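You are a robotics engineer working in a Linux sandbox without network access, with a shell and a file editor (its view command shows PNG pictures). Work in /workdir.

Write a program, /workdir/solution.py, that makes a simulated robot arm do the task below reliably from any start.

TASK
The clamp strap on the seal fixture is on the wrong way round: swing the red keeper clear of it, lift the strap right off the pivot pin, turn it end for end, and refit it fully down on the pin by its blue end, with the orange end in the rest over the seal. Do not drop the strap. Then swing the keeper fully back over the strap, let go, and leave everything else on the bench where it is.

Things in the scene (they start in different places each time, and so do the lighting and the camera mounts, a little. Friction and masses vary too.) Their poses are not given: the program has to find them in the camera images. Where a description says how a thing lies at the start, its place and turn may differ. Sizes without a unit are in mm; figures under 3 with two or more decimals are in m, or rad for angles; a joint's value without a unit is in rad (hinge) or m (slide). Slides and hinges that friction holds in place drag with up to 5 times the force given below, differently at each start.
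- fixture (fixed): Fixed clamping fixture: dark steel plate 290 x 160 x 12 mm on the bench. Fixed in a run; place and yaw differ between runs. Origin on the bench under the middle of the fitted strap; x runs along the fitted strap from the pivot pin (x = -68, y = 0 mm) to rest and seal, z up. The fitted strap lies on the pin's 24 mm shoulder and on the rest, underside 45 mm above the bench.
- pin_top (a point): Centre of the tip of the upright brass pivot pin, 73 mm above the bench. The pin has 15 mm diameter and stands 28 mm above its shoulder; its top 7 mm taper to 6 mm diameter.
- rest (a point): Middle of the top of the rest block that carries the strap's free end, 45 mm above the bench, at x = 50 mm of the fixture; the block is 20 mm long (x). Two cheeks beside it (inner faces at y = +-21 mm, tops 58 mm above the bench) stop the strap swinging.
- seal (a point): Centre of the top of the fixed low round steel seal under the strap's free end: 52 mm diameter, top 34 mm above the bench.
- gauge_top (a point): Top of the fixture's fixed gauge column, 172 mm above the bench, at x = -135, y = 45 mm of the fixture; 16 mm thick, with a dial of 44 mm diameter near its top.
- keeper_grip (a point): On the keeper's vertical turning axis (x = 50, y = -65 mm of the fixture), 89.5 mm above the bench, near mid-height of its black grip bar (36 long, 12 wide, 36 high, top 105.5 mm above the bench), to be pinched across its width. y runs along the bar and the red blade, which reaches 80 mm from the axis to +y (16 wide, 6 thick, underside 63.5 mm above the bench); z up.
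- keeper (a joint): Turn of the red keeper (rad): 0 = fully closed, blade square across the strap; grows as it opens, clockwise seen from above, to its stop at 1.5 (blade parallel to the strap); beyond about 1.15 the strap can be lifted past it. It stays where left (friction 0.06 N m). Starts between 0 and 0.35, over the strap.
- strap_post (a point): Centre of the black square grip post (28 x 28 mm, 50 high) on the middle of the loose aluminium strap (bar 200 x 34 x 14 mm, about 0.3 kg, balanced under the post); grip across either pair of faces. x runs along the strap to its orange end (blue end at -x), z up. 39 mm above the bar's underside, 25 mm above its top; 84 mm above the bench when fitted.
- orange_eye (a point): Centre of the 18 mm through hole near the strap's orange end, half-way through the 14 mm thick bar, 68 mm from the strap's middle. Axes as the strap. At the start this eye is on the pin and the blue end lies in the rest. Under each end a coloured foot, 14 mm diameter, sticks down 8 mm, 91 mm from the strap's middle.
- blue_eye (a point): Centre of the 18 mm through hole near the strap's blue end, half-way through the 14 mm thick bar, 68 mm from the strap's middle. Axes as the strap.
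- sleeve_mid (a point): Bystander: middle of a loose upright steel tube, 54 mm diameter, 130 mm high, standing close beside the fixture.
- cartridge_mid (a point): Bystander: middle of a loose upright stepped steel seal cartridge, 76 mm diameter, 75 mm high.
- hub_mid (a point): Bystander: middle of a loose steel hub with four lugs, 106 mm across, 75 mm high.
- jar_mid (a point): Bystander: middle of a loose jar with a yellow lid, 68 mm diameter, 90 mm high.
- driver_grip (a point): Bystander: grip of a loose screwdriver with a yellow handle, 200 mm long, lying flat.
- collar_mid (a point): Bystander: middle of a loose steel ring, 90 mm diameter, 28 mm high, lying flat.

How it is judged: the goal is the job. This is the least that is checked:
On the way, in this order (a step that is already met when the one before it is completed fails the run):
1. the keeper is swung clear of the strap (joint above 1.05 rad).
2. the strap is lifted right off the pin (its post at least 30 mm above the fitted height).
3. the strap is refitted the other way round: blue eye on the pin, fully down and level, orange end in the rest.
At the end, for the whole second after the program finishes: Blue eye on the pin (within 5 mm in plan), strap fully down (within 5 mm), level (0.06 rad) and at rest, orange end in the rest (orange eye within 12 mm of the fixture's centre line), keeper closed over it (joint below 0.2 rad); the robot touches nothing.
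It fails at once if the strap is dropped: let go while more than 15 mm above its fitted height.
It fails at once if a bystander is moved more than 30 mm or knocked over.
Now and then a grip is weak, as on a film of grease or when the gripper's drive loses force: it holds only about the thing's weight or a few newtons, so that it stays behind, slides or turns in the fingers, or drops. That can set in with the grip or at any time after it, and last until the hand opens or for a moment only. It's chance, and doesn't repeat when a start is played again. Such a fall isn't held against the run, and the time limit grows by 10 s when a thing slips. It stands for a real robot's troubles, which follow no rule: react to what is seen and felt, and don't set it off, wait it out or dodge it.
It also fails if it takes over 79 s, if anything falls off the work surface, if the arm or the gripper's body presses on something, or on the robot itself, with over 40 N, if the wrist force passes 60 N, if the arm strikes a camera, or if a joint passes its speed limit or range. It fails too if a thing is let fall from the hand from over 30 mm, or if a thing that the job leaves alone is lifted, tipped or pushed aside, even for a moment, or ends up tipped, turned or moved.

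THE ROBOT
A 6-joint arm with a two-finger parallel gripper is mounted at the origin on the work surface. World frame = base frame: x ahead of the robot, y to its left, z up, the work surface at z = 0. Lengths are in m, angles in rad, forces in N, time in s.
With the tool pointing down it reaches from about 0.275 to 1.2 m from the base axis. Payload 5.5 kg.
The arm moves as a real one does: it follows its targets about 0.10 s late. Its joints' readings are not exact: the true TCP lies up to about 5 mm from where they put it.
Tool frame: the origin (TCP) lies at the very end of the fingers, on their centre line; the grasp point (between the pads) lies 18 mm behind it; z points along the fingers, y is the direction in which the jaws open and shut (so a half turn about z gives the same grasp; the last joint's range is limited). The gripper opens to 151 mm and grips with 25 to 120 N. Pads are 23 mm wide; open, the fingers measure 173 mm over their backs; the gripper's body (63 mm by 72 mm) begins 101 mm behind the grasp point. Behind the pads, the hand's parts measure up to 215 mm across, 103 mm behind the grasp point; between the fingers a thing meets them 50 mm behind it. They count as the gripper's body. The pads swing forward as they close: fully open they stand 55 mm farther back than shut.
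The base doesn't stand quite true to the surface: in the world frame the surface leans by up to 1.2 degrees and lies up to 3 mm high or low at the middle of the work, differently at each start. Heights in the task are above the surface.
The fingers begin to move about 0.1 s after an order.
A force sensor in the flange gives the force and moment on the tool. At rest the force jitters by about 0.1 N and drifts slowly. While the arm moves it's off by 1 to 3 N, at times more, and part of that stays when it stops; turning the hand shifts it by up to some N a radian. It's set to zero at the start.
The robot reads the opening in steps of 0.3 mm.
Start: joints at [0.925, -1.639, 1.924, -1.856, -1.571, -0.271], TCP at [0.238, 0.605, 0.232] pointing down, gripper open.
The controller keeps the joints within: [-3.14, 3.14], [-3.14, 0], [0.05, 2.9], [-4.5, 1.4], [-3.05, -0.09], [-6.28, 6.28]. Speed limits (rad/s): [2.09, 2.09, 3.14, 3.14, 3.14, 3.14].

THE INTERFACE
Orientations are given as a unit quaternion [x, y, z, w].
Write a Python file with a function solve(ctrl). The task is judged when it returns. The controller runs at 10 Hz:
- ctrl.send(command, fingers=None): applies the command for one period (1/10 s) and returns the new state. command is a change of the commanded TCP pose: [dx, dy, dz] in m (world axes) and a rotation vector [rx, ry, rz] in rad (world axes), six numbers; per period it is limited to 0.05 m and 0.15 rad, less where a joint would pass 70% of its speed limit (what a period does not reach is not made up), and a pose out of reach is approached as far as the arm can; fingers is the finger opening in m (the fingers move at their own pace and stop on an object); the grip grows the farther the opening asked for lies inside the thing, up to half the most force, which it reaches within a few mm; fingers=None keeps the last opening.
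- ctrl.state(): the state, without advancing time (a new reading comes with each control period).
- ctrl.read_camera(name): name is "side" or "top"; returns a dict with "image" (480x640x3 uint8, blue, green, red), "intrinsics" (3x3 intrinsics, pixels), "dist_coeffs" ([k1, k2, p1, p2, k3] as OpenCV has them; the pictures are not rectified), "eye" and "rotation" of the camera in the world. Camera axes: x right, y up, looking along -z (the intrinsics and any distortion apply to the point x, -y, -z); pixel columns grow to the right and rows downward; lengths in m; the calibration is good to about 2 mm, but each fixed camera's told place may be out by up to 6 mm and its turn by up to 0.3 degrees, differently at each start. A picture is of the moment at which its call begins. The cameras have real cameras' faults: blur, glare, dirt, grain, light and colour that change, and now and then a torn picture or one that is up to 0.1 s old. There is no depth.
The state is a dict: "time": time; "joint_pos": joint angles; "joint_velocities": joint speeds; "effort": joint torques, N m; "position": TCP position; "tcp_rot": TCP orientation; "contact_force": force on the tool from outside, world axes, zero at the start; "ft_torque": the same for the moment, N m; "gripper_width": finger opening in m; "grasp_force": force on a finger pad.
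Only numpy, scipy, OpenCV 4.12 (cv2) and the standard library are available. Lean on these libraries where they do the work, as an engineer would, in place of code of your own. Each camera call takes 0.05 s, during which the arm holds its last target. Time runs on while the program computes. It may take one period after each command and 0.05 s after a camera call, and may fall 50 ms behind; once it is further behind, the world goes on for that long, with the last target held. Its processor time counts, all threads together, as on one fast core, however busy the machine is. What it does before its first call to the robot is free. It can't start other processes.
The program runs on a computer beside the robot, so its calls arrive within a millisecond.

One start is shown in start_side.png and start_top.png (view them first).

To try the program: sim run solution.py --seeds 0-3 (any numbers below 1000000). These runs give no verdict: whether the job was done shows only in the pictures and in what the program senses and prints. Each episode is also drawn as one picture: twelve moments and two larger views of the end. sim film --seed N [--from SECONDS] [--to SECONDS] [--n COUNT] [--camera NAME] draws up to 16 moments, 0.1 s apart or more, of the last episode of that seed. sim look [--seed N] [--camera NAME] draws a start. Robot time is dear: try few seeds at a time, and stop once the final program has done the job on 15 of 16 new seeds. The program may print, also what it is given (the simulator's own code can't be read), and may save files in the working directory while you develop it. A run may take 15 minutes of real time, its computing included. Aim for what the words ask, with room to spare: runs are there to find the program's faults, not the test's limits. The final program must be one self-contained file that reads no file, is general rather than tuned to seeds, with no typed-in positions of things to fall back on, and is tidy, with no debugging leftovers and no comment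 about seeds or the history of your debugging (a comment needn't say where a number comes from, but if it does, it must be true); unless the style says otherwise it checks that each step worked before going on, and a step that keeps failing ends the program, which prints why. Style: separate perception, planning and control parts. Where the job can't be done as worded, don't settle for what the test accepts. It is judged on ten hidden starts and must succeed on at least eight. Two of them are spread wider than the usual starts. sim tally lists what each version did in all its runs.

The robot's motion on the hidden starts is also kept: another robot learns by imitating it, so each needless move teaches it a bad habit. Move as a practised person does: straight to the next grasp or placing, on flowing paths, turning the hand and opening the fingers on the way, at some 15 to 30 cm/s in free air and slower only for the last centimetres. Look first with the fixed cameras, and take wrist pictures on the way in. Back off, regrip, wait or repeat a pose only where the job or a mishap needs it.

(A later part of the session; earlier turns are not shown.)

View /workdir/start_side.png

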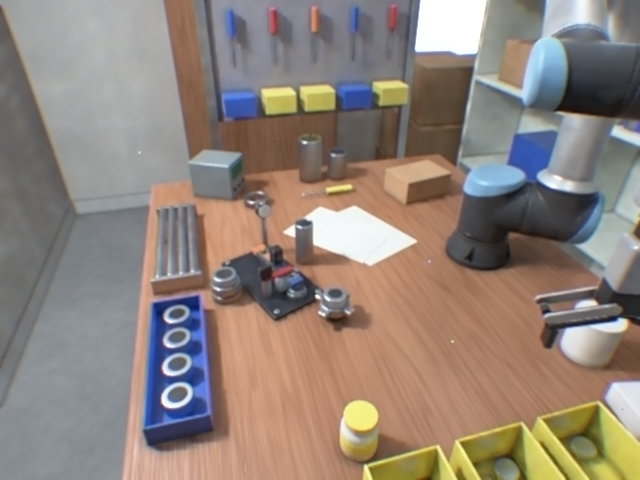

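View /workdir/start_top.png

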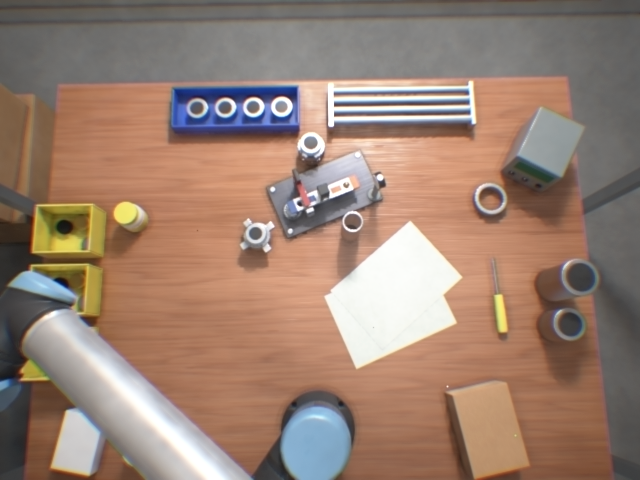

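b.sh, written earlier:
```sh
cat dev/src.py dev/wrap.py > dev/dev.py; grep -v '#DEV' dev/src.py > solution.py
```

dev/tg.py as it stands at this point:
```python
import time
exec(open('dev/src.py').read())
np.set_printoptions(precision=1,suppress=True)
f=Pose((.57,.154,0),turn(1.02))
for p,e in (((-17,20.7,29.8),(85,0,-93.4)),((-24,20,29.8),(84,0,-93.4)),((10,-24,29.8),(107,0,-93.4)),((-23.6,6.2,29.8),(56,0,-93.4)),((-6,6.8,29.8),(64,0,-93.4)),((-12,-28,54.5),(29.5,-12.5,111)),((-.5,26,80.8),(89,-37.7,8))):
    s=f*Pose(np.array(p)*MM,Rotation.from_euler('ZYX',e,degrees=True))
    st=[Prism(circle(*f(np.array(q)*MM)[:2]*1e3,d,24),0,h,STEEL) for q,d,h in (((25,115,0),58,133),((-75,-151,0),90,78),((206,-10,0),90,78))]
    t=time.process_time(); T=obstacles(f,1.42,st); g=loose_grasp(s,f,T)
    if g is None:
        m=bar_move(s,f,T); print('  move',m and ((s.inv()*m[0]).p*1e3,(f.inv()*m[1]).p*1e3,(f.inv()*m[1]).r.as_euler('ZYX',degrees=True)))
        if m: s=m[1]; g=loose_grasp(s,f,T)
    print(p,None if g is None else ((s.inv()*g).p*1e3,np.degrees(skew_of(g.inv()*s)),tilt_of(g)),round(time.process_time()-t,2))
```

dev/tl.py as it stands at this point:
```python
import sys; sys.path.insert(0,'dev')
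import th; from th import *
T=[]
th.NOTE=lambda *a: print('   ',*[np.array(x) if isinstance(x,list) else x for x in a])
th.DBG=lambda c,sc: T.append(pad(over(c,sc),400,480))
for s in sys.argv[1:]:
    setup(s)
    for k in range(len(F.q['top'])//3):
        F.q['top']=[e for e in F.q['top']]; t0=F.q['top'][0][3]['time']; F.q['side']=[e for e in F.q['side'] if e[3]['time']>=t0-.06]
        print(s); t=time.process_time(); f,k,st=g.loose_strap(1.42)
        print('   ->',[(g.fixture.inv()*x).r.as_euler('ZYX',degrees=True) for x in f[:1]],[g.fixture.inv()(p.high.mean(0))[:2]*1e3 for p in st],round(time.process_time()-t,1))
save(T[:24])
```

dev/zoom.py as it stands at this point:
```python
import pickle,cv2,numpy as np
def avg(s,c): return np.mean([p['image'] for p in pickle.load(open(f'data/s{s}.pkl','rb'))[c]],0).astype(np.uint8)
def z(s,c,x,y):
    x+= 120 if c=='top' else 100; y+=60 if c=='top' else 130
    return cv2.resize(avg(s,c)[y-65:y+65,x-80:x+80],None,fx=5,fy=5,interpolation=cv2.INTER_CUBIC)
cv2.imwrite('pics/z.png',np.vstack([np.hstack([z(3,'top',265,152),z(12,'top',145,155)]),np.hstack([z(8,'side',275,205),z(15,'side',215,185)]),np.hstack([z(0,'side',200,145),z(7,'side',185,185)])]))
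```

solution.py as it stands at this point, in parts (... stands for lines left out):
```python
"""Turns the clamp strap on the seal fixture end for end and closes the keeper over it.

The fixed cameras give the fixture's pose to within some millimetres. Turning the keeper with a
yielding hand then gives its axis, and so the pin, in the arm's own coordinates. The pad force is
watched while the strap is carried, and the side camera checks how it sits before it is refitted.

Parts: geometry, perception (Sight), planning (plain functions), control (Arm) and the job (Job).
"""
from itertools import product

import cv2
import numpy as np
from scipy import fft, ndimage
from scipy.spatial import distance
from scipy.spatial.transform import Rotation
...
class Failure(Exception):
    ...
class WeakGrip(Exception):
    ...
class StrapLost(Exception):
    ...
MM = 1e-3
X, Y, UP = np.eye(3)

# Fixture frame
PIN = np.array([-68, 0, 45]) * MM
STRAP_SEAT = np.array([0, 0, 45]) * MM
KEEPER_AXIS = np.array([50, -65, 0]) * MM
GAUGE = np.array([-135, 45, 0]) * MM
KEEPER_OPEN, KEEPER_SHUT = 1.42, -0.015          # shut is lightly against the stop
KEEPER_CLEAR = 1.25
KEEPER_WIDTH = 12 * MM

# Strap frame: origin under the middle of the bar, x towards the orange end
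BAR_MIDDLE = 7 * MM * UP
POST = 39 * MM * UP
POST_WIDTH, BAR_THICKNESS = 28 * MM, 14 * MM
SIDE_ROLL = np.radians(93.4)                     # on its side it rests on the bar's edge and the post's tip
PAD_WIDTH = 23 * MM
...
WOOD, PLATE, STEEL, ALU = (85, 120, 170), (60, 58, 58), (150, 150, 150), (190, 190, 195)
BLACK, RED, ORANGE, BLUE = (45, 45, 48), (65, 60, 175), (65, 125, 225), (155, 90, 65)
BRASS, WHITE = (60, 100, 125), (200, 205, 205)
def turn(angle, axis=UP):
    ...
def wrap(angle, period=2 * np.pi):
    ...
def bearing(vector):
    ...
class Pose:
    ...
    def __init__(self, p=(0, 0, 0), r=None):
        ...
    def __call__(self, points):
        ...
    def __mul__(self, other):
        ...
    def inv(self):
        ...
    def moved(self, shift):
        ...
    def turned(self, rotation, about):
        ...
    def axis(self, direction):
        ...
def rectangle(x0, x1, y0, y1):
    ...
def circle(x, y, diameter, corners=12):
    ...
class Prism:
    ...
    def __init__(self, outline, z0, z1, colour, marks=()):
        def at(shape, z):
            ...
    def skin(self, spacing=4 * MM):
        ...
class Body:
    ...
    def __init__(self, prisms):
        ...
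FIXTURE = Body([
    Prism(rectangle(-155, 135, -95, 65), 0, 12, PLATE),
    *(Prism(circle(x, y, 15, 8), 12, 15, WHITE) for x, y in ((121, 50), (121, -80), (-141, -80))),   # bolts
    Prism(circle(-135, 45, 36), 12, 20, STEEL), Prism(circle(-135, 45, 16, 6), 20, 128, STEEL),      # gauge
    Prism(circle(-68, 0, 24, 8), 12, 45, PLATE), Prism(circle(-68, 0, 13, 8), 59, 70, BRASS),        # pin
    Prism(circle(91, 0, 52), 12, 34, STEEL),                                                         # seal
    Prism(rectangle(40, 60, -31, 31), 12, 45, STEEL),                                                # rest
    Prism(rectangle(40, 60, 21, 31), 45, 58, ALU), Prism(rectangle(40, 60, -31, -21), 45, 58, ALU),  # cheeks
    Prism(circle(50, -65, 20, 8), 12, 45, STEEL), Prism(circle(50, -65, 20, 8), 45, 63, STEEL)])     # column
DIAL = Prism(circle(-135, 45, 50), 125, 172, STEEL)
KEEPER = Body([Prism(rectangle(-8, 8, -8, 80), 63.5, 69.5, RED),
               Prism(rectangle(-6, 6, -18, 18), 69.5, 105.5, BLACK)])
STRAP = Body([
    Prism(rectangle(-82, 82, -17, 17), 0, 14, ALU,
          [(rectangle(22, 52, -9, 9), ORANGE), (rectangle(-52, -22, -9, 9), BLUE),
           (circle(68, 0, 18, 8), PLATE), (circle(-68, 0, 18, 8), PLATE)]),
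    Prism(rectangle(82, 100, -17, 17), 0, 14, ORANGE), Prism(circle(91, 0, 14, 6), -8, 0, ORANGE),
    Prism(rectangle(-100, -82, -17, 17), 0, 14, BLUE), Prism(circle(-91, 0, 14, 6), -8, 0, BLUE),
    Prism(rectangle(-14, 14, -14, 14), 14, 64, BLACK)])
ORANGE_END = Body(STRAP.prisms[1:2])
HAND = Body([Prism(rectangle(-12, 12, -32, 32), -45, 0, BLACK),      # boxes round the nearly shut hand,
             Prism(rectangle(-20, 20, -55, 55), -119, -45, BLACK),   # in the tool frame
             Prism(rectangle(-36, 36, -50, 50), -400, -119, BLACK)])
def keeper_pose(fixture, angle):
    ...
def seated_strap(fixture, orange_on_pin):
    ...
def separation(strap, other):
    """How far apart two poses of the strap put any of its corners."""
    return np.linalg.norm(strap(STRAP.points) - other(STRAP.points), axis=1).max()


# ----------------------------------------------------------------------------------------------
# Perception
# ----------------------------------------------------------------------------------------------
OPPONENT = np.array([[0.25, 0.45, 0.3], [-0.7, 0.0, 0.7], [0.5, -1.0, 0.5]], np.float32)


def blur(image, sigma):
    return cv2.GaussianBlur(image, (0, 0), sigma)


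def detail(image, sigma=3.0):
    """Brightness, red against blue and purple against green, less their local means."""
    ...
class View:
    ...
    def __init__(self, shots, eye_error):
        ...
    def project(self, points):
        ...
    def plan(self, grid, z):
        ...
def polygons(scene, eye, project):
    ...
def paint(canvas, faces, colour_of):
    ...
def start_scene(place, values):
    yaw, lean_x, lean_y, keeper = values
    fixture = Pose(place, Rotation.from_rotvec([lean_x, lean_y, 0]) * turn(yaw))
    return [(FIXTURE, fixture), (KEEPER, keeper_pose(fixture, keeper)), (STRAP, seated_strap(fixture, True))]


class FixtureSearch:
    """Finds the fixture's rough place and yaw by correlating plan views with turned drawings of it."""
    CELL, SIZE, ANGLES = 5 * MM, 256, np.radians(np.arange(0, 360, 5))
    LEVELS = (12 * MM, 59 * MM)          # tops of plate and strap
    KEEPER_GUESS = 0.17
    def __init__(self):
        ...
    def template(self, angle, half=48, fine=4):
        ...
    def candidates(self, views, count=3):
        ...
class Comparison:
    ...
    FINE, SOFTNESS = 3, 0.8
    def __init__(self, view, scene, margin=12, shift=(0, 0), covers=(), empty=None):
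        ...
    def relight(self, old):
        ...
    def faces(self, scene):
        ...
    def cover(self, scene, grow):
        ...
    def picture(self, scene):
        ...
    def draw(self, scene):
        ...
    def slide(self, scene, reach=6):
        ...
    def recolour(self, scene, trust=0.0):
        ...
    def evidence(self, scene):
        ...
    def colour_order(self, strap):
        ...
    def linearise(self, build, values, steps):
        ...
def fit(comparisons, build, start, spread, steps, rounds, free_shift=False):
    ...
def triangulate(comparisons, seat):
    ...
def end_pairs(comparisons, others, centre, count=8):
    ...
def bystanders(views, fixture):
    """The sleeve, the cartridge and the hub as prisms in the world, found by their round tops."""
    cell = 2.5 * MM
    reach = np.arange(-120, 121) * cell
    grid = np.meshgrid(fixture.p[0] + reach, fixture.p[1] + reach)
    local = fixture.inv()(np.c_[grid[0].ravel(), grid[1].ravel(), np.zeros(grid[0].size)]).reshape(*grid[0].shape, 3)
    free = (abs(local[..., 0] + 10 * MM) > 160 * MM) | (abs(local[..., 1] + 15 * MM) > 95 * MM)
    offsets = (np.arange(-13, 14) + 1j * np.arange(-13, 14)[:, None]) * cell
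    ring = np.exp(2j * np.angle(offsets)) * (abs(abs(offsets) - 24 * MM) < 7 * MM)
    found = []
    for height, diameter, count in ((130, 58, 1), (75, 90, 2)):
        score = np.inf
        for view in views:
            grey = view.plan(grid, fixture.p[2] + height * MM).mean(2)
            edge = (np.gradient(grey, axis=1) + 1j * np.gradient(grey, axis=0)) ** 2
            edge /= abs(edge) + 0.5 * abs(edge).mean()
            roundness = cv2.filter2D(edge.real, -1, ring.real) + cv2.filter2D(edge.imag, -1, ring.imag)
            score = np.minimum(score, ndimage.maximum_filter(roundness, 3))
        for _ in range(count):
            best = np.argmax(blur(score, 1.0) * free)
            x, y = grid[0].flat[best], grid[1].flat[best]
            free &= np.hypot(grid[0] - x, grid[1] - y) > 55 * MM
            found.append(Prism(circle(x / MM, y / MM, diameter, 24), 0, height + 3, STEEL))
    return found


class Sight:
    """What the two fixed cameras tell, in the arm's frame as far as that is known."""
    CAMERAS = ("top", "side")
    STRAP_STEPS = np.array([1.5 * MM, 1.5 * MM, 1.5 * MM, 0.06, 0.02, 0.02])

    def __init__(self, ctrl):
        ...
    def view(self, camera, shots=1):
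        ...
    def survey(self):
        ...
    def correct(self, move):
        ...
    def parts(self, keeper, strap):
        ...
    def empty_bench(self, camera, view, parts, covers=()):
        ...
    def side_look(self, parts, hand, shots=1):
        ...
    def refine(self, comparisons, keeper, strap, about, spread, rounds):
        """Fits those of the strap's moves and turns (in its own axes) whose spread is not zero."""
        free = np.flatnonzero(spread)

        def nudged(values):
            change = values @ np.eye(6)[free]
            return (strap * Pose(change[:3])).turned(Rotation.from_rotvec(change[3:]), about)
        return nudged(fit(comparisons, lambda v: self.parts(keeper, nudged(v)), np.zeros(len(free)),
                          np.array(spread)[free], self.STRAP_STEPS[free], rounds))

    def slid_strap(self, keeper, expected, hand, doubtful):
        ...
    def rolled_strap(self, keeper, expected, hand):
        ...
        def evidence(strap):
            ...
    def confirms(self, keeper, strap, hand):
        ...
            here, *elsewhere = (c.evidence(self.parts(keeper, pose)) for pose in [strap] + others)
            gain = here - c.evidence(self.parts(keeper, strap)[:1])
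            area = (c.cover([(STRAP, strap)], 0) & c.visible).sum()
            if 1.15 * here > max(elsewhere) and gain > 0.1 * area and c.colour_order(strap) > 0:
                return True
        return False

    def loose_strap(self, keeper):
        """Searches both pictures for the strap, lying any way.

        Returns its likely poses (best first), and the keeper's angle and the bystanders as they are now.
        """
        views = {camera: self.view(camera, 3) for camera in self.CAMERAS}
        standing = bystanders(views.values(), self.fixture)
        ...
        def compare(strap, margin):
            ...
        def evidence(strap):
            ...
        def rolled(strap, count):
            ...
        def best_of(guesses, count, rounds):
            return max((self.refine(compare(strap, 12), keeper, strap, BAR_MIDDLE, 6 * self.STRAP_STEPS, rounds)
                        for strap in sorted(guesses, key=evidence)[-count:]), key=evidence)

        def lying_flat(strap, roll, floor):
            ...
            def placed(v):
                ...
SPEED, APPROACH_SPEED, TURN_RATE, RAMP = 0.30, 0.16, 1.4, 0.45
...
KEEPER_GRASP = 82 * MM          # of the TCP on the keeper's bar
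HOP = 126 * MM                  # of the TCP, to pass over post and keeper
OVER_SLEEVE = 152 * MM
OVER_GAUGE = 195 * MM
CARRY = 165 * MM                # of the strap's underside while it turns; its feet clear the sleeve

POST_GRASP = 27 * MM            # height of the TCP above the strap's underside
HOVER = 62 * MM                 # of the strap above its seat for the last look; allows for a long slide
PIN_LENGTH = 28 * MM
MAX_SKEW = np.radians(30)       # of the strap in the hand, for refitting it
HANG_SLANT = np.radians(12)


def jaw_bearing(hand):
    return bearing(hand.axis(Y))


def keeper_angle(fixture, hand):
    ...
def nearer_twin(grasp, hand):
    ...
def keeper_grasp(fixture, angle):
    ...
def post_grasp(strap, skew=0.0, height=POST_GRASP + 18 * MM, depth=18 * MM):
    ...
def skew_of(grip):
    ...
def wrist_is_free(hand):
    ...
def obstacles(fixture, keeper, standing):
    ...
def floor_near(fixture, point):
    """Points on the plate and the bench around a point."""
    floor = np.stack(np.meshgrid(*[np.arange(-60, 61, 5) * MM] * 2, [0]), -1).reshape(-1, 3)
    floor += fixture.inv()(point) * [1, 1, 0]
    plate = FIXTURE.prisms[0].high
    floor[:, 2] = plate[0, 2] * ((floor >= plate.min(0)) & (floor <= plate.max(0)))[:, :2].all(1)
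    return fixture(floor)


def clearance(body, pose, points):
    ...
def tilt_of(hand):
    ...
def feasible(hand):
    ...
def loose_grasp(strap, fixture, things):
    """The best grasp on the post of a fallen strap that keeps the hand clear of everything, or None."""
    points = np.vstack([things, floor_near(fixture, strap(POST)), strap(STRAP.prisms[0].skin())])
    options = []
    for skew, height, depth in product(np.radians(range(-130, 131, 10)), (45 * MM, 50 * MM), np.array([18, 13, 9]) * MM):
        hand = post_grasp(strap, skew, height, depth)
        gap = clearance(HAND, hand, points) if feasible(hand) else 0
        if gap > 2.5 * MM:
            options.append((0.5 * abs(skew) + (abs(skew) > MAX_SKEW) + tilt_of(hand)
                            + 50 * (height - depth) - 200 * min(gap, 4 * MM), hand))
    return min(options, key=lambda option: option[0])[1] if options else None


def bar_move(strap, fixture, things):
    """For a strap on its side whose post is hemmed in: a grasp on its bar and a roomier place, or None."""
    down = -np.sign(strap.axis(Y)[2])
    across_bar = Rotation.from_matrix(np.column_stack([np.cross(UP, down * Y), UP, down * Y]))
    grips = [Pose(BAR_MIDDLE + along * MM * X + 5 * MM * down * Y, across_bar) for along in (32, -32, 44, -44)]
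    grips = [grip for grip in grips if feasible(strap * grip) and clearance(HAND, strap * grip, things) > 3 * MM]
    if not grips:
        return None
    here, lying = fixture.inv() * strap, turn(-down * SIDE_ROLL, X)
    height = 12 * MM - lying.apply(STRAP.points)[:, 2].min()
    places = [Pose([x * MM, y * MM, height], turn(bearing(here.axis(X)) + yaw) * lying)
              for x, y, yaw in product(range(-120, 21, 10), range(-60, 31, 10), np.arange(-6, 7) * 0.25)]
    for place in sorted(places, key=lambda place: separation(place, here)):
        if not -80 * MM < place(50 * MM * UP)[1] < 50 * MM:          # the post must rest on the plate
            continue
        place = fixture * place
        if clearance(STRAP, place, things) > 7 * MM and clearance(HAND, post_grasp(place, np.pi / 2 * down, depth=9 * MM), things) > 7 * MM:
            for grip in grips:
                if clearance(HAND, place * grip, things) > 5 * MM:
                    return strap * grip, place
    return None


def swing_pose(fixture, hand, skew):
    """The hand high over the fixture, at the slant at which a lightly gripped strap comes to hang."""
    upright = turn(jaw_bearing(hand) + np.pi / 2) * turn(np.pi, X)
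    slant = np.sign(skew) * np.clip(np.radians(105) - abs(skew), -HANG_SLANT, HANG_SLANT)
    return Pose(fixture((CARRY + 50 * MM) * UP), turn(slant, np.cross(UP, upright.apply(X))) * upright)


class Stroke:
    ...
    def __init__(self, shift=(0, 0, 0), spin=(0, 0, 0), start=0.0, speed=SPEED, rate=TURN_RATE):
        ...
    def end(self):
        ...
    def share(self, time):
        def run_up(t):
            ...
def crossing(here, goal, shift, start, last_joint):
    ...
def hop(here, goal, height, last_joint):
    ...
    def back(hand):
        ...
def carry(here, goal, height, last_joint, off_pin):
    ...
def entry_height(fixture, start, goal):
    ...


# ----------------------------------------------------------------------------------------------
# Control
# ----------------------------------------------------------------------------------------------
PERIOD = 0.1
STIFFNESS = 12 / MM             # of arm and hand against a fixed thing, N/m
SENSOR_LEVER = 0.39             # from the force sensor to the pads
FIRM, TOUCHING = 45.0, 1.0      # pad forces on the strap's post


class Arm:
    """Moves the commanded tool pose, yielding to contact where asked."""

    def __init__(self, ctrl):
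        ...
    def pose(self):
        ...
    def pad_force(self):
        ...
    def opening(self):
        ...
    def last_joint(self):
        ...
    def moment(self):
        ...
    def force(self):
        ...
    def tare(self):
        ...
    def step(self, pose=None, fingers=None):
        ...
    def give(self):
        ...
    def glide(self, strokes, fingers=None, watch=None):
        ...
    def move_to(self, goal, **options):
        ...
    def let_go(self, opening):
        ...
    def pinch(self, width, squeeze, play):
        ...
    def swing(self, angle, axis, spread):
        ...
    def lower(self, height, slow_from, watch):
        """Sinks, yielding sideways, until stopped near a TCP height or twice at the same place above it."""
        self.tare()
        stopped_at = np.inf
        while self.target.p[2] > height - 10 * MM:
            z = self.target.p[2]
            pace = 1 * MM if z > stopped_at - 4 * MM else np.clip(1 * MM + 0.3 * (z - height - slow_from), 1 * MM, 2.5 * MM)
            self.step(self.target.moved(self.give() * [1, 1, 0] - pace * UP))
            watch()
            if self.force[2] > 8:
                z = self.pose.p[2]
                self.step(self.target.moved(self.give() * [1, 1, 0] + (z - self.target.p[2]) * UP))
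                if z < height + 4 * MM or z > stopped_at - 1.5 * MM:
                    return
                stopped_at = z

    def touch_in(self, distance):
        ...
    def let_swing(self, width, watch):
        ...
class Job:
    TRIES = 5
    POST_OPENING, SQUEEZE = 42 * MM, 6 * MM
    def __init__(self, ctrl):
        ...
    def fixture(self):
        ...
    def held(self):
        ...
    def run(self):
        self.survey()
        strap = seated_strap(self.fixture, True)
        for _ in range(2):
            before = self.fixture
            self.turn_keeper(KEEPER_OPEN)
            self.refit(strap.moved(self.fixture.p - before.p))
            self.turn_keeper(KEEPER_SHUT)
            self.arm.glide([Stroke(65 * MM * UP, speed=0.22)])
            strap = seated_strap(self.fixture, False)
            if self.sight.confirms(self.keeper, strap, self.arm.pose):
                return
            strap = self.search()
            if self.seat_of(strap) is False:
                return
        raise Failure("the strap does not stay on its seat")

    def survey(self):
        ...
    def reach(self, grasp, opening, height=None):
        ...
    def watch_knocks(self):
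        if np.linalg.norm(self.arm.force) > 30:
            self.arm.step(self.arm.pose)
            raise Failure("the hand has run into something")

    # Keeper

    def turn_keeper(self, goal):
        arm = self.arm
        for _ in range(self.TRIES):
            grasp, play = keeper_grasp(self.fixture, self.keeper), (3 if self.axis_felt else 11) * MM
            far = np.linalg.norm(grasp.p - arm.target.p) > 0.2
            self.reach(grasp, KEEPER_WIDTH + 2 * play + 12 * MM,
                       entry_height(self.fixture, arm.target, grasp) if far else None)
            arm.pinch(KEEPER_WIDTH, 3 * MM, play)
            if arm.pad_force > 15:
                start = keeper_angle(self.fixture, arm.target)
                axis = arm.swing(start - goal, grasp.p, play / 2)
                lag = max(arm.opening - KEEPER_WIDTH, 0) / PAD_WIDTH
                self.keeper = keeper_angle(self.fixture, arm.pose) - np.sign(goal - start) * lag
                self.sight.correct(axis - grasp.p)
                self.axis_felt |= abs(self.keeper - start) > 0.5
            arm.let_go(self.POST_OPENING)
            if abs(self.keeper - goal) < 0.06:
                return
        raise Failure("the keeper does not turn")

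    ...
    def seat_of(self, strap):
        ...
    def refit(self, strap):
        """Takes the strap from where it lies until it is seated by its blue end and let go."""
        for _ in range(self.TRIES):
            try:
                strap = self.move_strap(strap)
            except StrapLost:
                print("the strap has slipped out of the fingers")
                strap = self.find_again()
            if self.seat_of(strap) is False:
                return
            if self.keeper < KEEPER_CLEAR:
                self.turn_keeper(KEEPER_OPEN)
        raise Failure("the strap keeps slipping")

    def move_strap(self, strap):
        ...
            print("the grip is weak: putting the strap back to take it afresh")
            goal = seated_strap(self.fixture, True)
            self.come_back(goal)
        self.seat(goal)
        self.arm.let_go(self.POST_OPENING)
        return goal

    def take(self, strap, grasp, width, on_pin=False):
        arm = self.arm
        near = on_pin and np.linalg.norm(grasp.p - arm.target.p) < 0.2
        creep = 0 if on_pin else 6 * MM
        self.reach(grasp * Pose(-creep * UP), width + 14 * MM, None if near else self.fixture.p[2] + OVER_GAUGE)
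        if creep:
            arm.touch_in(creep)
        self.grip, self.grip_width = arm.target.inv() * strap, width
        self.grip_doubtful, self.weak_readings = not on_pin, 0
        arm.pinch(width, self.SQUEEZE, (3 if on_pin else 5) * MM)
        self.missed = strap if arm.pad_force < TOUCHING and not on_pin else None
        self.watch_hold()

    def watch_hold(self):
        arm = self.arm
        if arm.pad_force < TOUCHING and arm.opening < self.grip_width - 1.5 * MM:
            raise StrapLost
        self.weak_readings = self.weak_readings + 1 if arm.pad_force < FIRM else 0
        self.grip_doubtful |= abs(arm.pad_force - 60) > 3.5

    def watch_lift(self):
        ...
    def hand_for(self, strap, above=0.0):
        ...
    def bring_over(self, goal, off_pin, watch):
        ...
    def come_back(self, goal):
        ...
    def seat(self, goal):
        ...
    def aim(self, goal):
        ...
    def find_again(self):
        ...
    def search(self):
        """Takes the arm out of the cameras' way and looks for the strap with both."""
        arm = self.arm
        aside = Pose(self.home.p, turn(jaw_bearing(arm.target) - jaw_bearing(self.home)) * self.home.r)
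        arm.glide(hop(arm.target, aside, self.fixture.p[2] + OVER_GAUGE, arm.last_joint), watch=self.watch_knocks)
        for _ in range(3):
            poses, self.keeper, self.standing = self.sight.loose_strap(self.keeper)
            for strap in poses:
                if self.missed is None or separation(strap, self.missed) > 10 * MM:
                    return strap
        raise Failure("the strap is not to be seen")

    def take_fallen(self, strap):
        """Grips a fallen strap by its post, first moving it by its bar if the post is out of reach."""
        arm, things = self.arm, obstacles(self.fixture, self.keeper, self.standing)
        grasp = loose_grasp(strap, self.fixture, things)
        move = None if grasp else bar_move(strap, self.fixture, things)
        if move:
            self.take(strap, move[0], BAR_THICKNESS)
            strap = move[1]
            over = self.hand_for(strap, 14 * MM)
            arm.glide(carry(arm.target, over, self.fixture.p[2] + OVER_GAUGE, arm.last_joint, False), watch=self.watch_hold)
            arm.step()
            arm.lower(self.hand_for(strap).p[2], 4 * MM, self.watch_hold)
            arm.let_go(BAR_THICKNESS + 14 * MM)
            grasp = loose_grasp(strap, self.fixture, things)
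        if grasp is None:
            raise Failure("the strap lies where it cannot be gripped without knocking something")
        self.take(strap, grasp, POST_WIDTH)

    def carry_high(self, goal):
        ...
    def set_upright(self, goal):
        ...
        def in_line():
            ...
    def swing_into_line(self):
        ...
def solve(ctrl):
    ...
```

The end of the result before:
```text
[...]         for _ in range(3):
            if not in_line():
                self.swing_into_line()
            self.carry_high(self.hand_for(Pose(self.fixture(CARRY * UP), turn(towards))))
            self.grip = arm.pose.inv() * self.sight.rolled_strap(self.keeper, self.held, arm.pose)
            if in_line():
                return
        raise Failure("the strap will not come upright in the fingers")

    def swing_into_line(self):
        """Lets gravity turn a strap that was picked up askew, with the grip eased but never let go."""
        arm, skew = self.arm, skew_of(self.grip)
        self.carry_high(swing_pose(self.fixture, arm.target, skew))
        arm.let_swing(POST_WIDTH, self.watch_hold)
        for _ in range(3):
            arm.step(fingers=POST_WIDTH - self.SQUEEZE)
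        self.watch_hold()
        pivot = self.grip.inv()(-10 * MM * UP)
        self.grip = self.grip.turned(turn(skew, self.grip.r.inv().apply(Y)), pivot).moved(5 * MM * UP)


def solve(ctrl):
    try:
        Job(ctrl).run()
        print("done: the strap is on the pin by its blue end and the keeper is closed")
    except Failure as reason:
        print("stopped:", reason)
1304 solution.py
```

```bash
cd /workdir; python3 - <<'E'
s=open('dev/src.py').read()
def rep(a,b):
    global s
    assert a in s,a
    s=s.replace(a,b)
a=s.index("    def loose_strap("); b=s.index("# ------",a)
s=s[:a].rstrip()+'''


class FallSearch:
    """One look with both cameras at the bench after the strap has fallen."""

    def __init__(self, sight, keeper):
        self.sight, self.keeper, self.fixture = sight, keeper, sight.fixture
        self.views = {camera: sight.view(camera, 3) for camera in sight.CAMERAS}
        self.standing = bystanders(self.views.values(), self.fixture)
        self.seats = [seated_strap(self.fixture, way) for way in (True, False)]
        self.no_strap = sight.parts(keeper, None)[:1]
        self.empty = {camera: sight.empty_bench(camera, view, self.no_strap) for camera, view in self.views.items()}
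        self.windows = self.compare(self.seats[0], 75)

    def scene(self, strap):
        return self.sight.parts(self.keeper, strap)

    def compare(self, strap, margin):
        """Comparisons round a strap in both views, without the sleeve where that stands in front."""
        sleeve, found = Body(self.standing[:1]), []
        for camera, view in self.views.items():
            in_front = np.linalg.norm(sleeve.centres[0] + 65 * MM * UP - view.eye) < np.linalg.norm(strap.p - view.eye)
            found.append(Comparison(view, self.scene(strap), margin, self.sight.shift[camera],
                                    [(sleeve, Pose())] if in_front else [], self.empty[camera]))
        return found

    def evidence(self, strap):
        return sum(c.evidence(self.scene(strap)) for c in self.windows)

    @staticmethod
    def rolled(strap, count):
        return [strap.turned(turn(roll, X), BAR_MIDDLE) for roll in np.arange(count) * 2 * np.pi / count]

    def best_fit(self, guesses, count, rounds):
        fits = [self.sight.refine(self.compare(strap, 12), self.keeper, strap, BAR_MIDDLE, 6 * STRAP_STEPS, rounds)
                for strap in sorted(guesses, key=self.evidence)[-count:]]
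        return max(fits, key=self.evidence)

    def on_its_side(self, strap, roll, floor):
        """The strap where the top camera sees it, but resting level on a floor at a given roll."""
        rotation, middle = turn(bearing(strap.axis(X))) * turn(roll, X), strap(BAR_MIDDLE)
        height = self.fixture.p[2] + floor - rotation.apply(STRAP.points - BAR_MIDDLE)[:, 2].min()
        ray = middle - self.views["top"].eye
        middle = middle + ray * (height - middle[2]) / ray[2]

        def placed(v):
            return Pose(middle + [v[0], v[1], 0], turn(v[2]) * rotation) * Pose(-BAR_MIDDLE)
        steps = STRAP_STEPS[[0, 1, 5]]
        return placed(fit(self.compare(strap, 12), lambda v: self.scene(placed(v)), np.zeros(3), 6 * steps, steps, 3))

    def strap_poses(self):
        """The strap's likely poses, best first; none if it is not to be seen."""
        guesses = list(self.seats)
        for orange, blue in end_pairs(self.windows, self.no_strap, self.fixture.p):
            along = Rotation.align_vectors([orange - blue, UP], [X, UP], [np.inf, 1])[0]
            guesses += self.rolled(Pose((orange + blue) / 2, along) * Pose(-BAR_MIDDLE), 10)
        best = self.best_fit(guesses, 4, 4)
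        self.windows, turns = self.compare(best, 25), self.rolled(best, 24)
        best = self.best_fit([max(turns[i:i + 3], key=self.evidence) for i in range(0, 24, 3)], 3, 6)
        if sum(c.colour_order(best) for c in self.windows) < 0:
            best = best * Pose(r=turn(np.pi))
        gain = self.evidence(best) - sum(c.evidence(self.no_strap) for c in self.windows)
        NOTE('loose', (self.fixture.inv()*best).p*1e3, (self.fixture.inv()*best).r.as_euler('ZYX',degrees=True), self.evidence(best), gain) #DEV
        [DBG(c, self.scene(best)) for c in self.windows] #DEV
        if gain < 0.25 * sum(c.cover([(STRAP, best)], 0).sum() for c in self.windows):
            return []
        if abs(best.axis(UP)[2]) < 0.5:
            pairs = [[self.on_its_side(best, roll, floor) for roll in (SIDE_ROLL, -SIDE_ROLL)]
                     for floor in (0, PLATE_TOP)]
            sides = sorted(max(pairs, key=lambda pair: sum(map(self.evidence, pair))), key=self.evidence)[::-1]
            if self.evidence(sides[0]) > self.evidence(best) - 0.15 * gain:
                return sides
        return [best]

    def keeper_angle(self, strap):
        """The keeper's angle, which changes only if it has clearly been knocked."""
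        windows = self.compare(self.seats[0], 40)
        seen = max(np.arange(0, 1.51, 0.05),
                   key=lambda angle: sum(c.evidence(self.sight.parts(angle, strap)) for c in windows))
        return seen if abs(seen - self.keeper) > 0.1 else self.keeper


'''+s[b:]
rep('''    STRAP_STEPS = np.array([1.5 * MM, 1.5 * MM, 1.5 * MM, 0.06, 0.02, 0.02])
''','')
rep("self.STRAP_STEPS","STRAP_STEPS")
rep("[0.5, -1.0, 0.5]], np.float32)\n","[0.5, -1.0, 0.5]], np.float32)\nSTRAP_STEPS = np.array([1.5 * MM, 1.5 * MM, 1.5 * MM, 0.06, 0.02, 0.02])          # each about half a pixel\n")
rep('''            poses, self.keeper, self.standing = self.sight.loose_strap(self.keeper)
            for strap in poses:
                if self.missed is None or separation(strap, self.missed) > 10 * MM:
''','''            look = FallSearch(self.sight, self.keeper)
            for strap in look.strap_poses():
                if self.missed is None or separation(strap, self.missed) > 10 * MM:
                    self.keeper, self.standing = look.keeper_angle(strap), look.standing
''')
rep("GAUGE = np.array([-135, 45, 0]) * MM\n","GAUGE = np.array([-135, 45, 0]) * MM\nPLATE_TOP = 12 * MM\n")
rep("height = 12 * MM - lying","height = PLATE_TOP - lying")
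rep("LEVELS = (12 * MM, 59 * MM)","LEVELS = (PLATE_TOP, 59 * MM)")
rep("floor[:, 2] = plate[0, 2] *","floor[:, 2] = PLATE_TOP *")
rep("# shut is lightly against the stop","# aimed just past closed, so that it ends fully shut")
rep("# from the force sensor to the pads","# from the pads to the point about which the sensor takes moments")
rep("FIRM, TOUCHING = 45.0, 1.0      # pad forces on the strap's post","FULL_GRIP, FIRM, TOUCHING = 60.0, 45.0, 1.0          # pad forces on the strap")
rep("abs(arm.pad_force - 60)","abs(arm.pad_force - FULL_GRIP)")
rep("HANG_SLANT = np.radians(12)","HANG_SLANT = np.radians(12)     # allowance for the friction that keeps a swinging strap from hanging plumb")
rep('''"""The hand high over the fixture, at the slant at which a lightly gripped strap comes to hang."""''','''"""The hand high over the fixture, leaning a little the way the post does."""''')
rep('''    for skew, height, depth in product(np.radians(range(-130, 131, 10)), (45 * MM, 50 * MM), np.array([18, 13, 9]) * MM):
''','''    skews, heights, depths = np.radians(range(-130, 131, 10)), np.array([45, 50]) * MM, np.array([18, 13, 9]) * MM
    for skew, height, depth in product(skews, heights, depths):
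''')
rep('''        if clearance(STRAP, place, things) > 7 * MM and clearance(HAND, post_grasp(place, np.pi / 2 * down, depth=9 * MM), things) > 7 * MM:
''','''        next_grasp = post_grasp(place, down * np.pi / 2, depth=9 * MM)
        if clearance(STRAP, place, things) > 7 * MM and clearance(HAND, next_grasp, things) > 7 * MM:
''')
rep('''            pace = 1 * MM if z > stopped_at - 4 * MM else np.clip(1 * MM + 0.3 * (z - height - slow_from), 1 * MM, 2.5 * MM)
''','''            room = 0 if z > stopped_at - 4 * MM else z - height - slow_from
            pace = np.clip(1 * MM + 0.3 * room, 1 * MM, 2.5 * MM)
''')
rep('''            over = self.hand_for(strap, 14 * MM)
            arm.glide(carry(arm.target, over, self.fixture.p[2] + OVER_GAUGE, arm.last_joint, False), watch=self.watch_hold)
''','''            over, height = self.hand_for(strap, 14 * MM), self.fixture.p[2] + OVER_GAUGE
            arm.glide(carry(arm.target, over, height, arm.last_joint, False), watch=self.watch_hold)
''')
rep('''            before = self.fixture
            self.turn_keeper(KEEPER_OPEN)
            self.refit(strap.moved(self.fixture.p - before.p))
''','''            if self.seat_of(strap) is not False:
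                on_fixture = self.fixture.inv() * strap
                self.turn_keeper(KEEPER_OPEN)
                self.refit(self.fixture * on_fixture)
''')
rep('''            if self.seat_of(strap) is False:
                return
        raise Failure("the strap does not stay''','''            if self.seat_of(strap) is False and self.keeper < 0.15:
                return
        raise Failure("the strap does not stay''')
rep("    def turn_keeper(self, goal):\n",'''    def turn_keeper(self, goal):
        """Turns the keeper by its bar. The hand's turn and the finger opening tell how far it has gone."""
''')
rep("    def take(self, strap, grasp, width, on_pin=False):\n",'''    def take(self, strap, grasp, width, on_pin=False):
        """Grips the strap across a width. Off the pin its height is less sure, so the hand feels its way in."""
''')
rep("    def watch_hold(self):\n",'''    def watch_hold(self):
        """Notes a grip that wavers, and raises StrapLost once the fingers have closed on nothing."""
''')
rep("perception (Sight)","perception (Sight, FallSearch)")
open('dev/src.py','w').write(s)
E
sed -i 's/f,k,st=g.loose_strap(1.42)/l=FallSearch(g,1.42); f=l.strap_poses(); st=l.standing; print(f and l.keeper_angle(f[0]))/' dev/tl.py
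bash dev/b.sh; awk 'length>120{print FILENAME": "FNR": "length}' solution.py; grep -nE "NOTE|DBG|seed" solution.py; python3 -c "
import numpy as np; print(np.unravel_index(np.argsort(np.zeros((0,5)),axis=None),(0,5)))"
OMP_NUM_THREADS=1 python3 dev/tl.py r24 d25 d23 d20| grep -vE "loose"; python3 -m pyflakes solution.py 2>&1 | head -3
sim run solution.py --seeds 100-107
```

```text
(array([], dtype=int64), array([], dtype=int64))
r24
1.42
   -> [array([ 43.48,   0.  , -93.4 ])] [array([ 29.16, 117.1 ]), array([192.45,  -5.22]), array([ -92.08, -146.21])] 7.7
d25
1.42
   -> [array([ 63.96,  -0.  , -93.4 ])] [array([-21.79, 120.65]), array([207.18, -10.13]), array([ -11.8 , -153.76])] 9.0
d23
1.42
   -> [array([ 89.16, -37.74,   8.36])] [array([  2.19, 115.55]), array([206.79,  14.74]), array([ -55.11, -153.38])] 6.6
d20
1.42
   -> [array([-179.52,   -1.68,   -2.64])] [array([ -2.3 , 120.21]), array([194.93,  -5.94]), array([ -86.74, -153.89])] 5.2
seed 100: ran (22.97 s, 0.38 s of it while the program computed)
  peaks (forces smoothed over 0.04 s; joint_speed as a share of its limit): {'wrist_N': 21.5, 'joint_speed': 0.45}
  printed:
    done: the strap is on the pin by its blue end and the keeper is closed
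seed 101: ran (22.37 s, 0.37 s of it while the program computed)
  peaks (forces smoothed over 0.04 s; joint_speed as a share of its limit): {'wrist_N': 13.8, 'joint_speed': 0.49}
  printed:
    done: the strap is on the pin by its blue end and the keeper is closed
seed 102: ran (22.47 s, 0.37 s of it while the program computed)
  peaks (forces smoothed over 0.04 s; joint_speed as a share of its limit): {'wrist_N': 20.95, 'joint_speed': 0.47}
  printed:
    done: the strap is on the pin by its blue end and the keeper is closed
seed 103: ran (22.3 s, 0.3 s of it while the program computed)
  peaks (forces smoothed over 0.04 s; joint_speed as a share of its limit): {'wrist_N': 12.88, 'joint_speed': 0.5}
  printed:
    done: the strap is on the pin by its blue end and the keeper is closed
seed 104: ran (22.71 s, 0.41 s of it while the program computed)
  peaks (forces smoothed over 0.04 s; joint_speed as a share of its limit): {'wrist_N': 19.05, 'joint_speed': 0.46}
  printed:
    done: the strap is on the pin by its blue end and the keeper is closed
seed 105: ran (22.1 s, 0.3 s of it while the program computed)
  peaks (forces smoothed over 0.04 s; joint_speed as a share of its limit): {'wrist_N': 27.32, 'joint_speed': 0.48}
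  printed:
    done: the strap is on the pin by its blue end and the keeper is closed
seed 106: ran (22.92 s, 0.33 s of it while the program computed)
  peaks (forces smoothed over 0.04 s; joint_speed as a share of its limit): {'wrist_N': 16.3, 'joint_speed': 0.48}
  printed:
    done: the strap is on the pin by its blue end and the keeper is closed
seed 107: ran (22.72 s, 0.33 s of it while the program computed)
  peaks (forces smoothed over 0.04 s; joint_speed as a share of its limit): {'wrist_N': 32.32, 'joint_speed': 0.5}
  printed:
    done: the strap is on the pin by its blue end and the keeper is closed
seed 100 drawn, picture: /workdir/pics/film_56_100.png
seed 101 drawn, picture: /workdir/pics/film_56_101.png
seed 102 drawn, picture: /workdir/pics/film_56_102.png
seed 103 drawn, picture: /workdir/pics/film_56_103.png
seed 104 drawn, picture: /workdir/pics/film_56_104.png
seed 105 drawn, picture: /workdir/pics/film_56_105.png
seed 106 drawn, picture: /workdir/pics/film_56_106.png
seed 107 drawn, picture: /workdir/pics/film_56_107.png
8 run
```

```bash
cd /workdir; sim run solution.py --seeds 108-115 | grep -v drawn; python3 - <<'E'
import cv2,glob,numpy as np
T=[]
for s in range(100,116):
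    im=cv2.imread(glob.glob(f'pics/film_*_{s}.png')[-1]); c=im[675+170:675+370,600+170:600+400].copy()
    c=cv2.resize(c,None,fx=2.1,fy=2.1,interpolation=2); cv2.putText(c,str(s),(5,25),0,.8,(0,255,255),2); T.append(c)
cv2.imwrite('pics/z.png',np.vstack([np.hstack(T[i:i+4]) for i in range(0,16,4)]))
E
```

View /workdir/pics/z.png

```text
seed 108: ran (22.67 s, 0.17 s of it while the program computed)
  peaks (forces smoothed over 0.04 s; joint_speed as a share of its limit): {'wrist_N': 15.4, 'joint_speed': 0.48}
  printed:
    done: the strap is on the pin by its blue end and the keeper is closed
seed 109: ran (22.43 s, 0.23 s of it while the program computed)
  peaks (forces smoothed over 0.04 s; joint_speed as a share of its limit): {'wrist_N': 17.17, 'joint_speed': 0.48}
  printed:
    done: the strap is on the pin by its blue end and the keeper is closed
seed 110: ran (22.3 s, 0.3 s of it while the program computed)
  peaks (forces smoothed over 0.04 s; joint_speed as a share of its limit): {'wrist_N': 16.95, 'joint_speed': 0.48}
  printed:
    done: the strap is on the pin by its blue end and the keeper is closed
seed 111: ran (22.62 s, 0.32 s of it while the program computed)
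  peaks (forces smoothed over 0.04 s; joint_speed as a share of its limit): {'wrist_N': 23.3, 'joint_speed': 0.49}
  printed:
    done: the strap is on the pin by its blue end and the keeper is closed
seed 112: ran (22.58 s, 0.38 s of it while the program computed)
  peaks (forces smoothed over 0.04 s; joint_speed as a share of its limit): {'wrist_N': 23.05, 'joint_speed': 0.45}
  printed:
    done: the strap is on the pin by its blue end and the keeper is closed
seed 113: ran (23.01 s, 0.41 s of it while the program computed)
  peaks (forces smoothed over 0.04 s; joint_speed as a share of its limit): {'wrist_N': 16.51, 'joint_speed': 0.5}
  printed:
    done: the strap is on the pin by its blue end and the keeper is closed
seed 114: ran (22.81 s, 0.31 s of it while the program computed)
  peaks (forces smoothed over 0.04 s; joint_speed as a share of its limit): {'wrist_N': 22.79, 'joint_speed': 0.49}
  printed:
    done: the strap is on the pin by its blue end and the keeper is closed
seed 115: ran (22.22 s, 0.32 s of it while the program computed)
  peaks (forces smoothed over 0.04 s; joint_speed as a share of its limit): {'wrist_N': 9.88, 'joint_speed': 0.49}
  printed:
    done: the strap is on the pin by its blue end and the keeper is closed
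8 run
```

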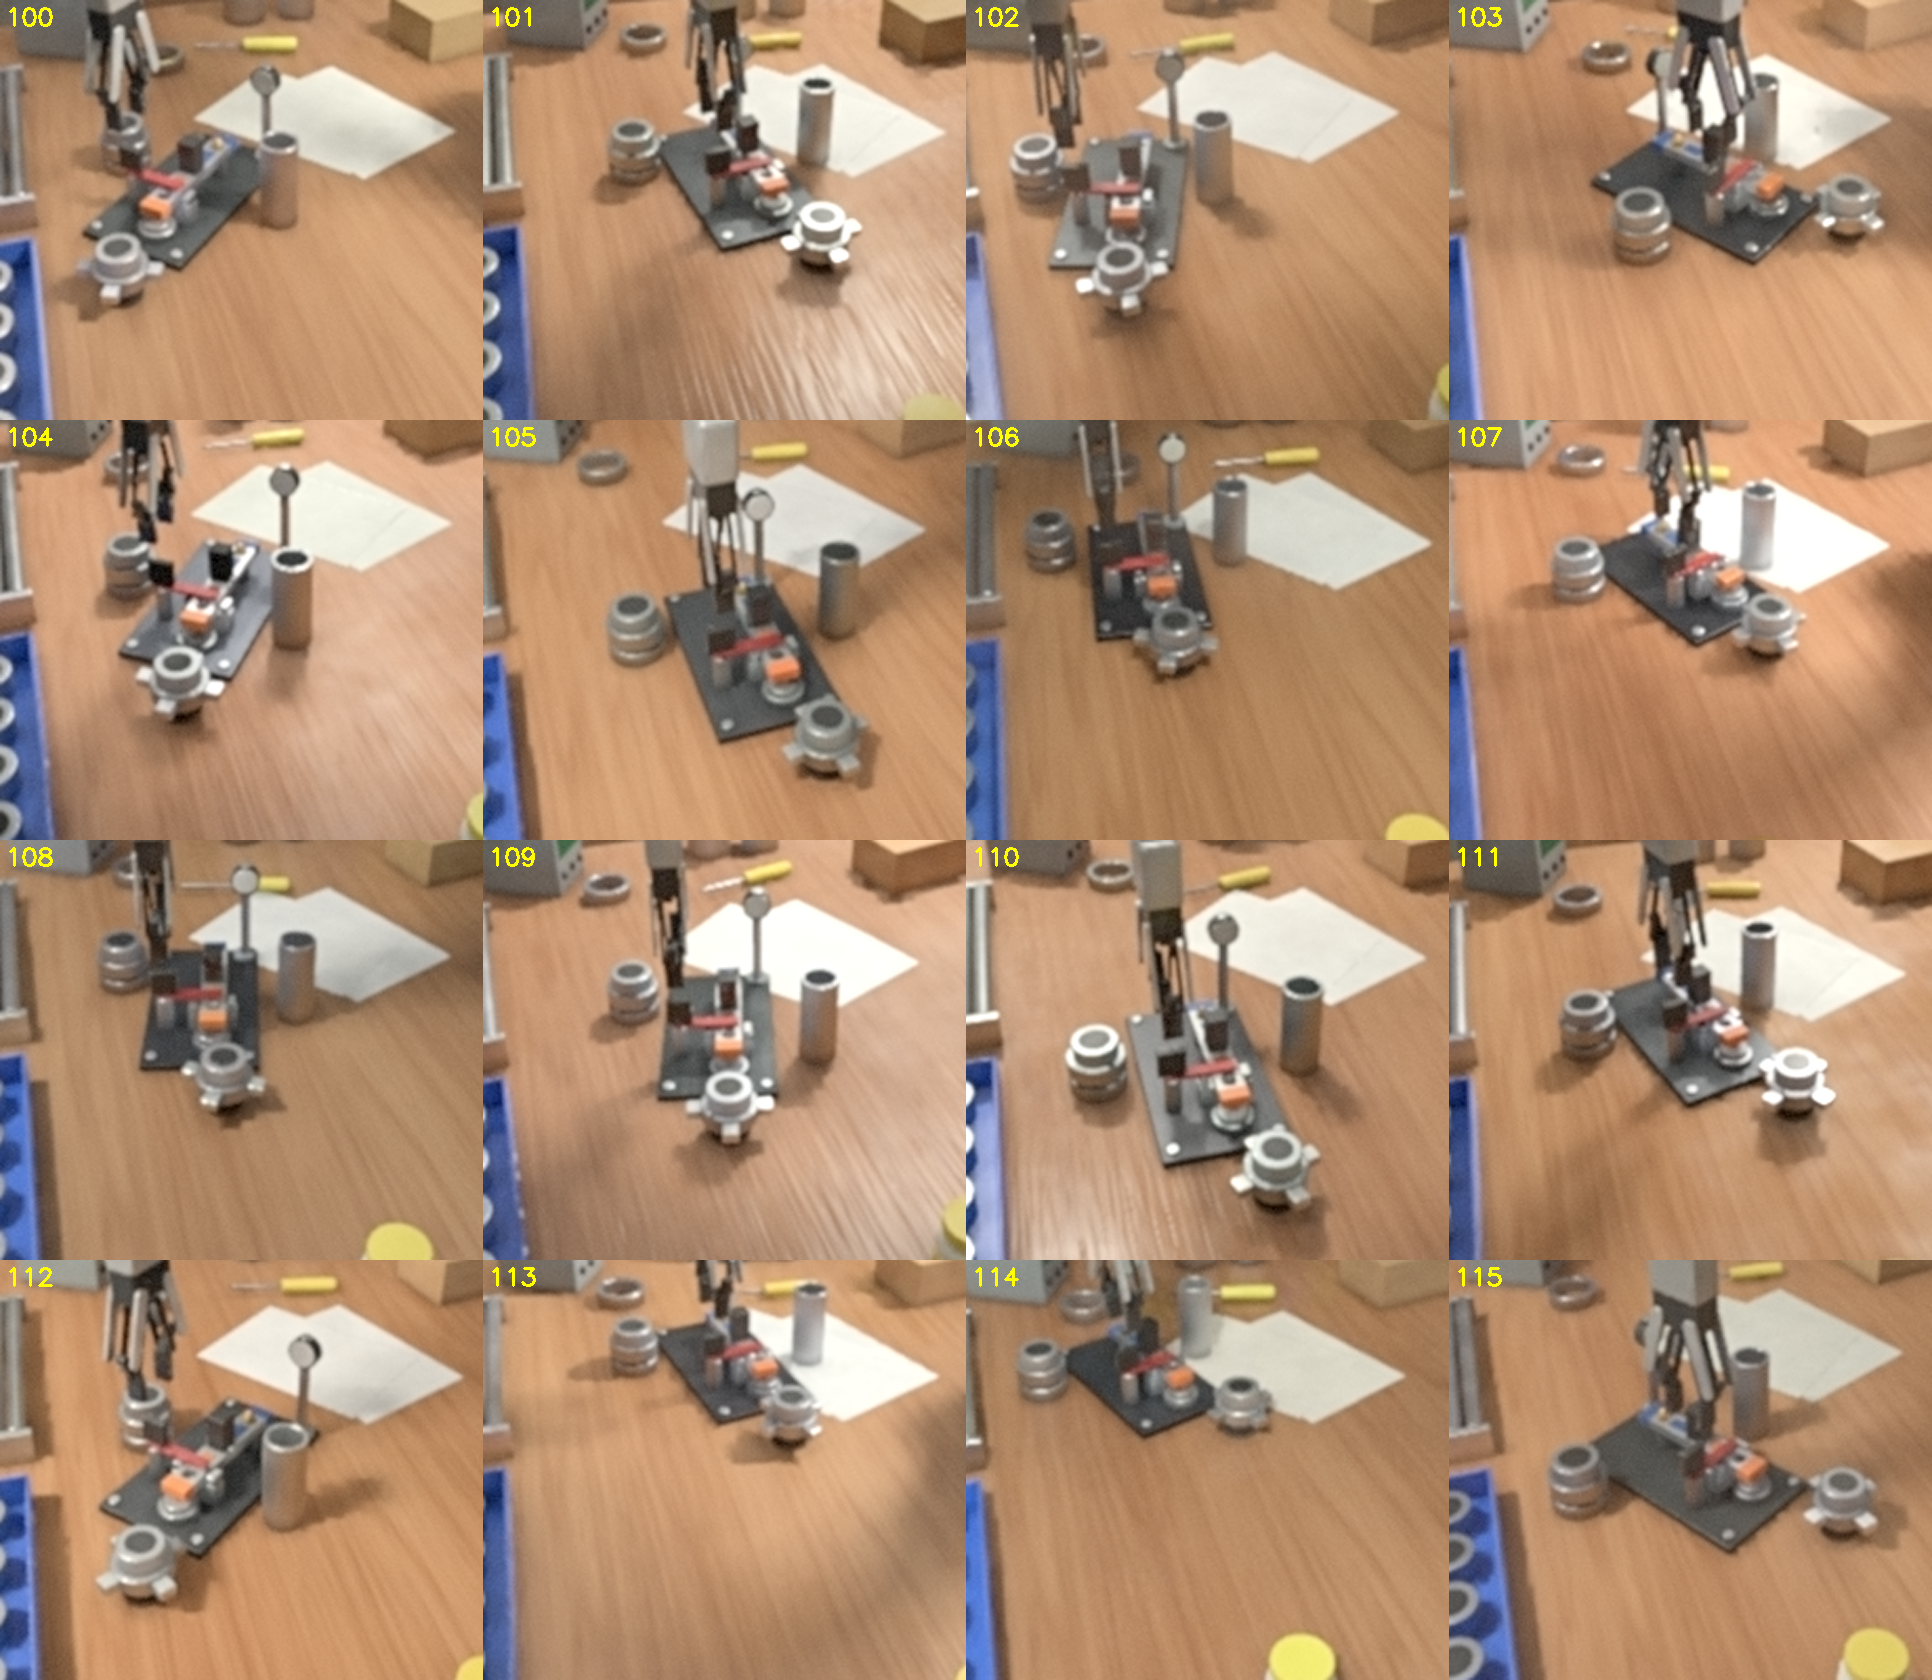

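```bash
cd /workdir; cat > dev/mock.py <<'E'
import pickle,sys; sys.path.insert(0,'.')
from solution import *
for name in ('r24','r12','d23'):
    L=pickle.load(open(f'logs/{name}.pkl','rb'))
    class C:
        q={c:[e[2] for e in L if e[0]=='c' and e[1]==c] for c in ('top','side')}
        s=dict([e[3] for e in L if e[0]=='s'][0]); n=0; big=np.zeros(2)
        def state(c): return c.s
        def read_camera(c,k): return c.q[k].pop(0) if len(c.q[k])>1 else c.q[k][0]
        def send(c,d,f=None):
            c.n+=1; s=c.s=dict(c.s); c.big=np.maximum(c.big,[np.linalg.norm(d[:3]),np.linalg.norm(d[3:])])
            s['position']=s['position']+d[:3]; s['tcp_rot']=(Rotation.from_rotvec(d[3:])*Rotation.from_quat(s['tcp_rot'])).as_quat()
            if f is not None: s['gripper_width']=f; s['grasp_force']=float(np.clip((j.grip_width-f)*22e3,0,60))
            return s
    c=C(); j=Job(c); j.survey(); j.keeper=1.42
    st=j.search(); j.take_fallen(st)
    if abs(skew_of(j.grip))>MAX_SKEW: j.swing_into_line()
    j.bring_over(seated_strap(j.fixture,False),False,j.watch_hold)
    print(name,(j.fixture.inv()*st).r.as_euler('ZYX',degrees=True).round(),'over seat',((j.fixture.inv()*j.held).p*1e3).round(),c.n,c.big.round(3))
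E
OMP_NUM_THREADS=1 python3 dev/mock.py; rm -rf __pycache__; sim tally | tail -12; head -22 solution.py
```

```text
r24 [ 43.   0. -93.] over seat [ -0.   0. 107.] 248 [0.03  0.146]
r12 [ 81.  -0. -93.] over seat [  0.   0. 107.] 239 [0.03  0.146]
d23 [ 89. -38.   8.] over seat [  0.   0. 107.] 87 [0.03 0.15]
version 4, dev/e2.py: 1 runs, on seeds 0; peak wrist force 62 N, highest fall 0 mm, largest shift of a thing to be left alone 0 mm
version 5, dev/e2.py: 4 runs, on seeds 0,3,8,14; peak wrist force 46 N, highest fall 0 mm, largest shift of a thing to be left alone 0 mm
version 6, dev/e3.py: 1 runs, on seeds 12; peak wrist force 42 N, highest fall 28 mm, largest shift of a thing to be left alone 0 mm
version 7, dev/e3.py: 7 runs, on seeds 20-26; peak wrist force 46 N, highest fall 75 mm, largest shift of a thing to be left alone 72 mm
version 8, dev/dev.py: 2 runs, on seeds 14,21; peak wrist force 27 N, highest fall 0 mm, largest shift of a thing to be left alone 0 mm
version 9, dev/dev.py: 6 runs, on seeds 8,11,14,21,30-31; peak wrist force 27 N, highest fall 0 mm, largest shift of a thing to be left alone 0 mm
version 10, dev/dev.py: 1 runs, on seeds 12; peak wrist force 23 N, highest fall 44 mm, largest shift of a thing to be left alone 3 mm
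version 11, dev/dev.py: 1 runs, on seeds 12; peak wrist force 23 N, highest fall 38 mm, largest shift of a thing to be left alone 3 mm
version 12, dev/dev.py: 1 runs, on seeds 12; peak wrist force 23 N, highest fall 38 mm, largest shift of a thing to be left alone 3 mm
version 13, dev/dev.py: 2 runs, on seeds 12,24; peak wrist force 23 N, highest fall 79 mm, largest shift of a thing to be left alone 3 mm
version 14, dev/dev.py: 5 runs, on seeds 32-36; peak wrist force 26 N, highest fall 50 mm, largest shift of a thing to be left alone 0 mm
version 15, solution.py as it stands: 16 runs, on seeds 100-115; peak wrist force 32 N, highest fall 0 mm, largest shift of a thing to be left alone 0 mm
"""Turns the clamp strap on the seal fixture end for end and closes the keeper over it.

The fixed cameras give the fixture's pose to within some millimetres. Turning the keeper with a
yielding hand then gives its axis, and so the pin, in the arm's own coordinates. The pad force is
watched while the strap is carried, and the side camera checks how it sits before it is refitted.

Parts: geometry, perception (Sight, FallSearch), planning (plain functions), control (Arm) and the job (Job).
"""
from itertools import product

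import cv2
import numpy as np
from scipy import fft, ndimage
from scipy.spatial import distance
from scipy.spatial.transform import Rotation

cv2.setNumThreads(1)


class Failure(Exception):
    """The job cannot go on."""
```

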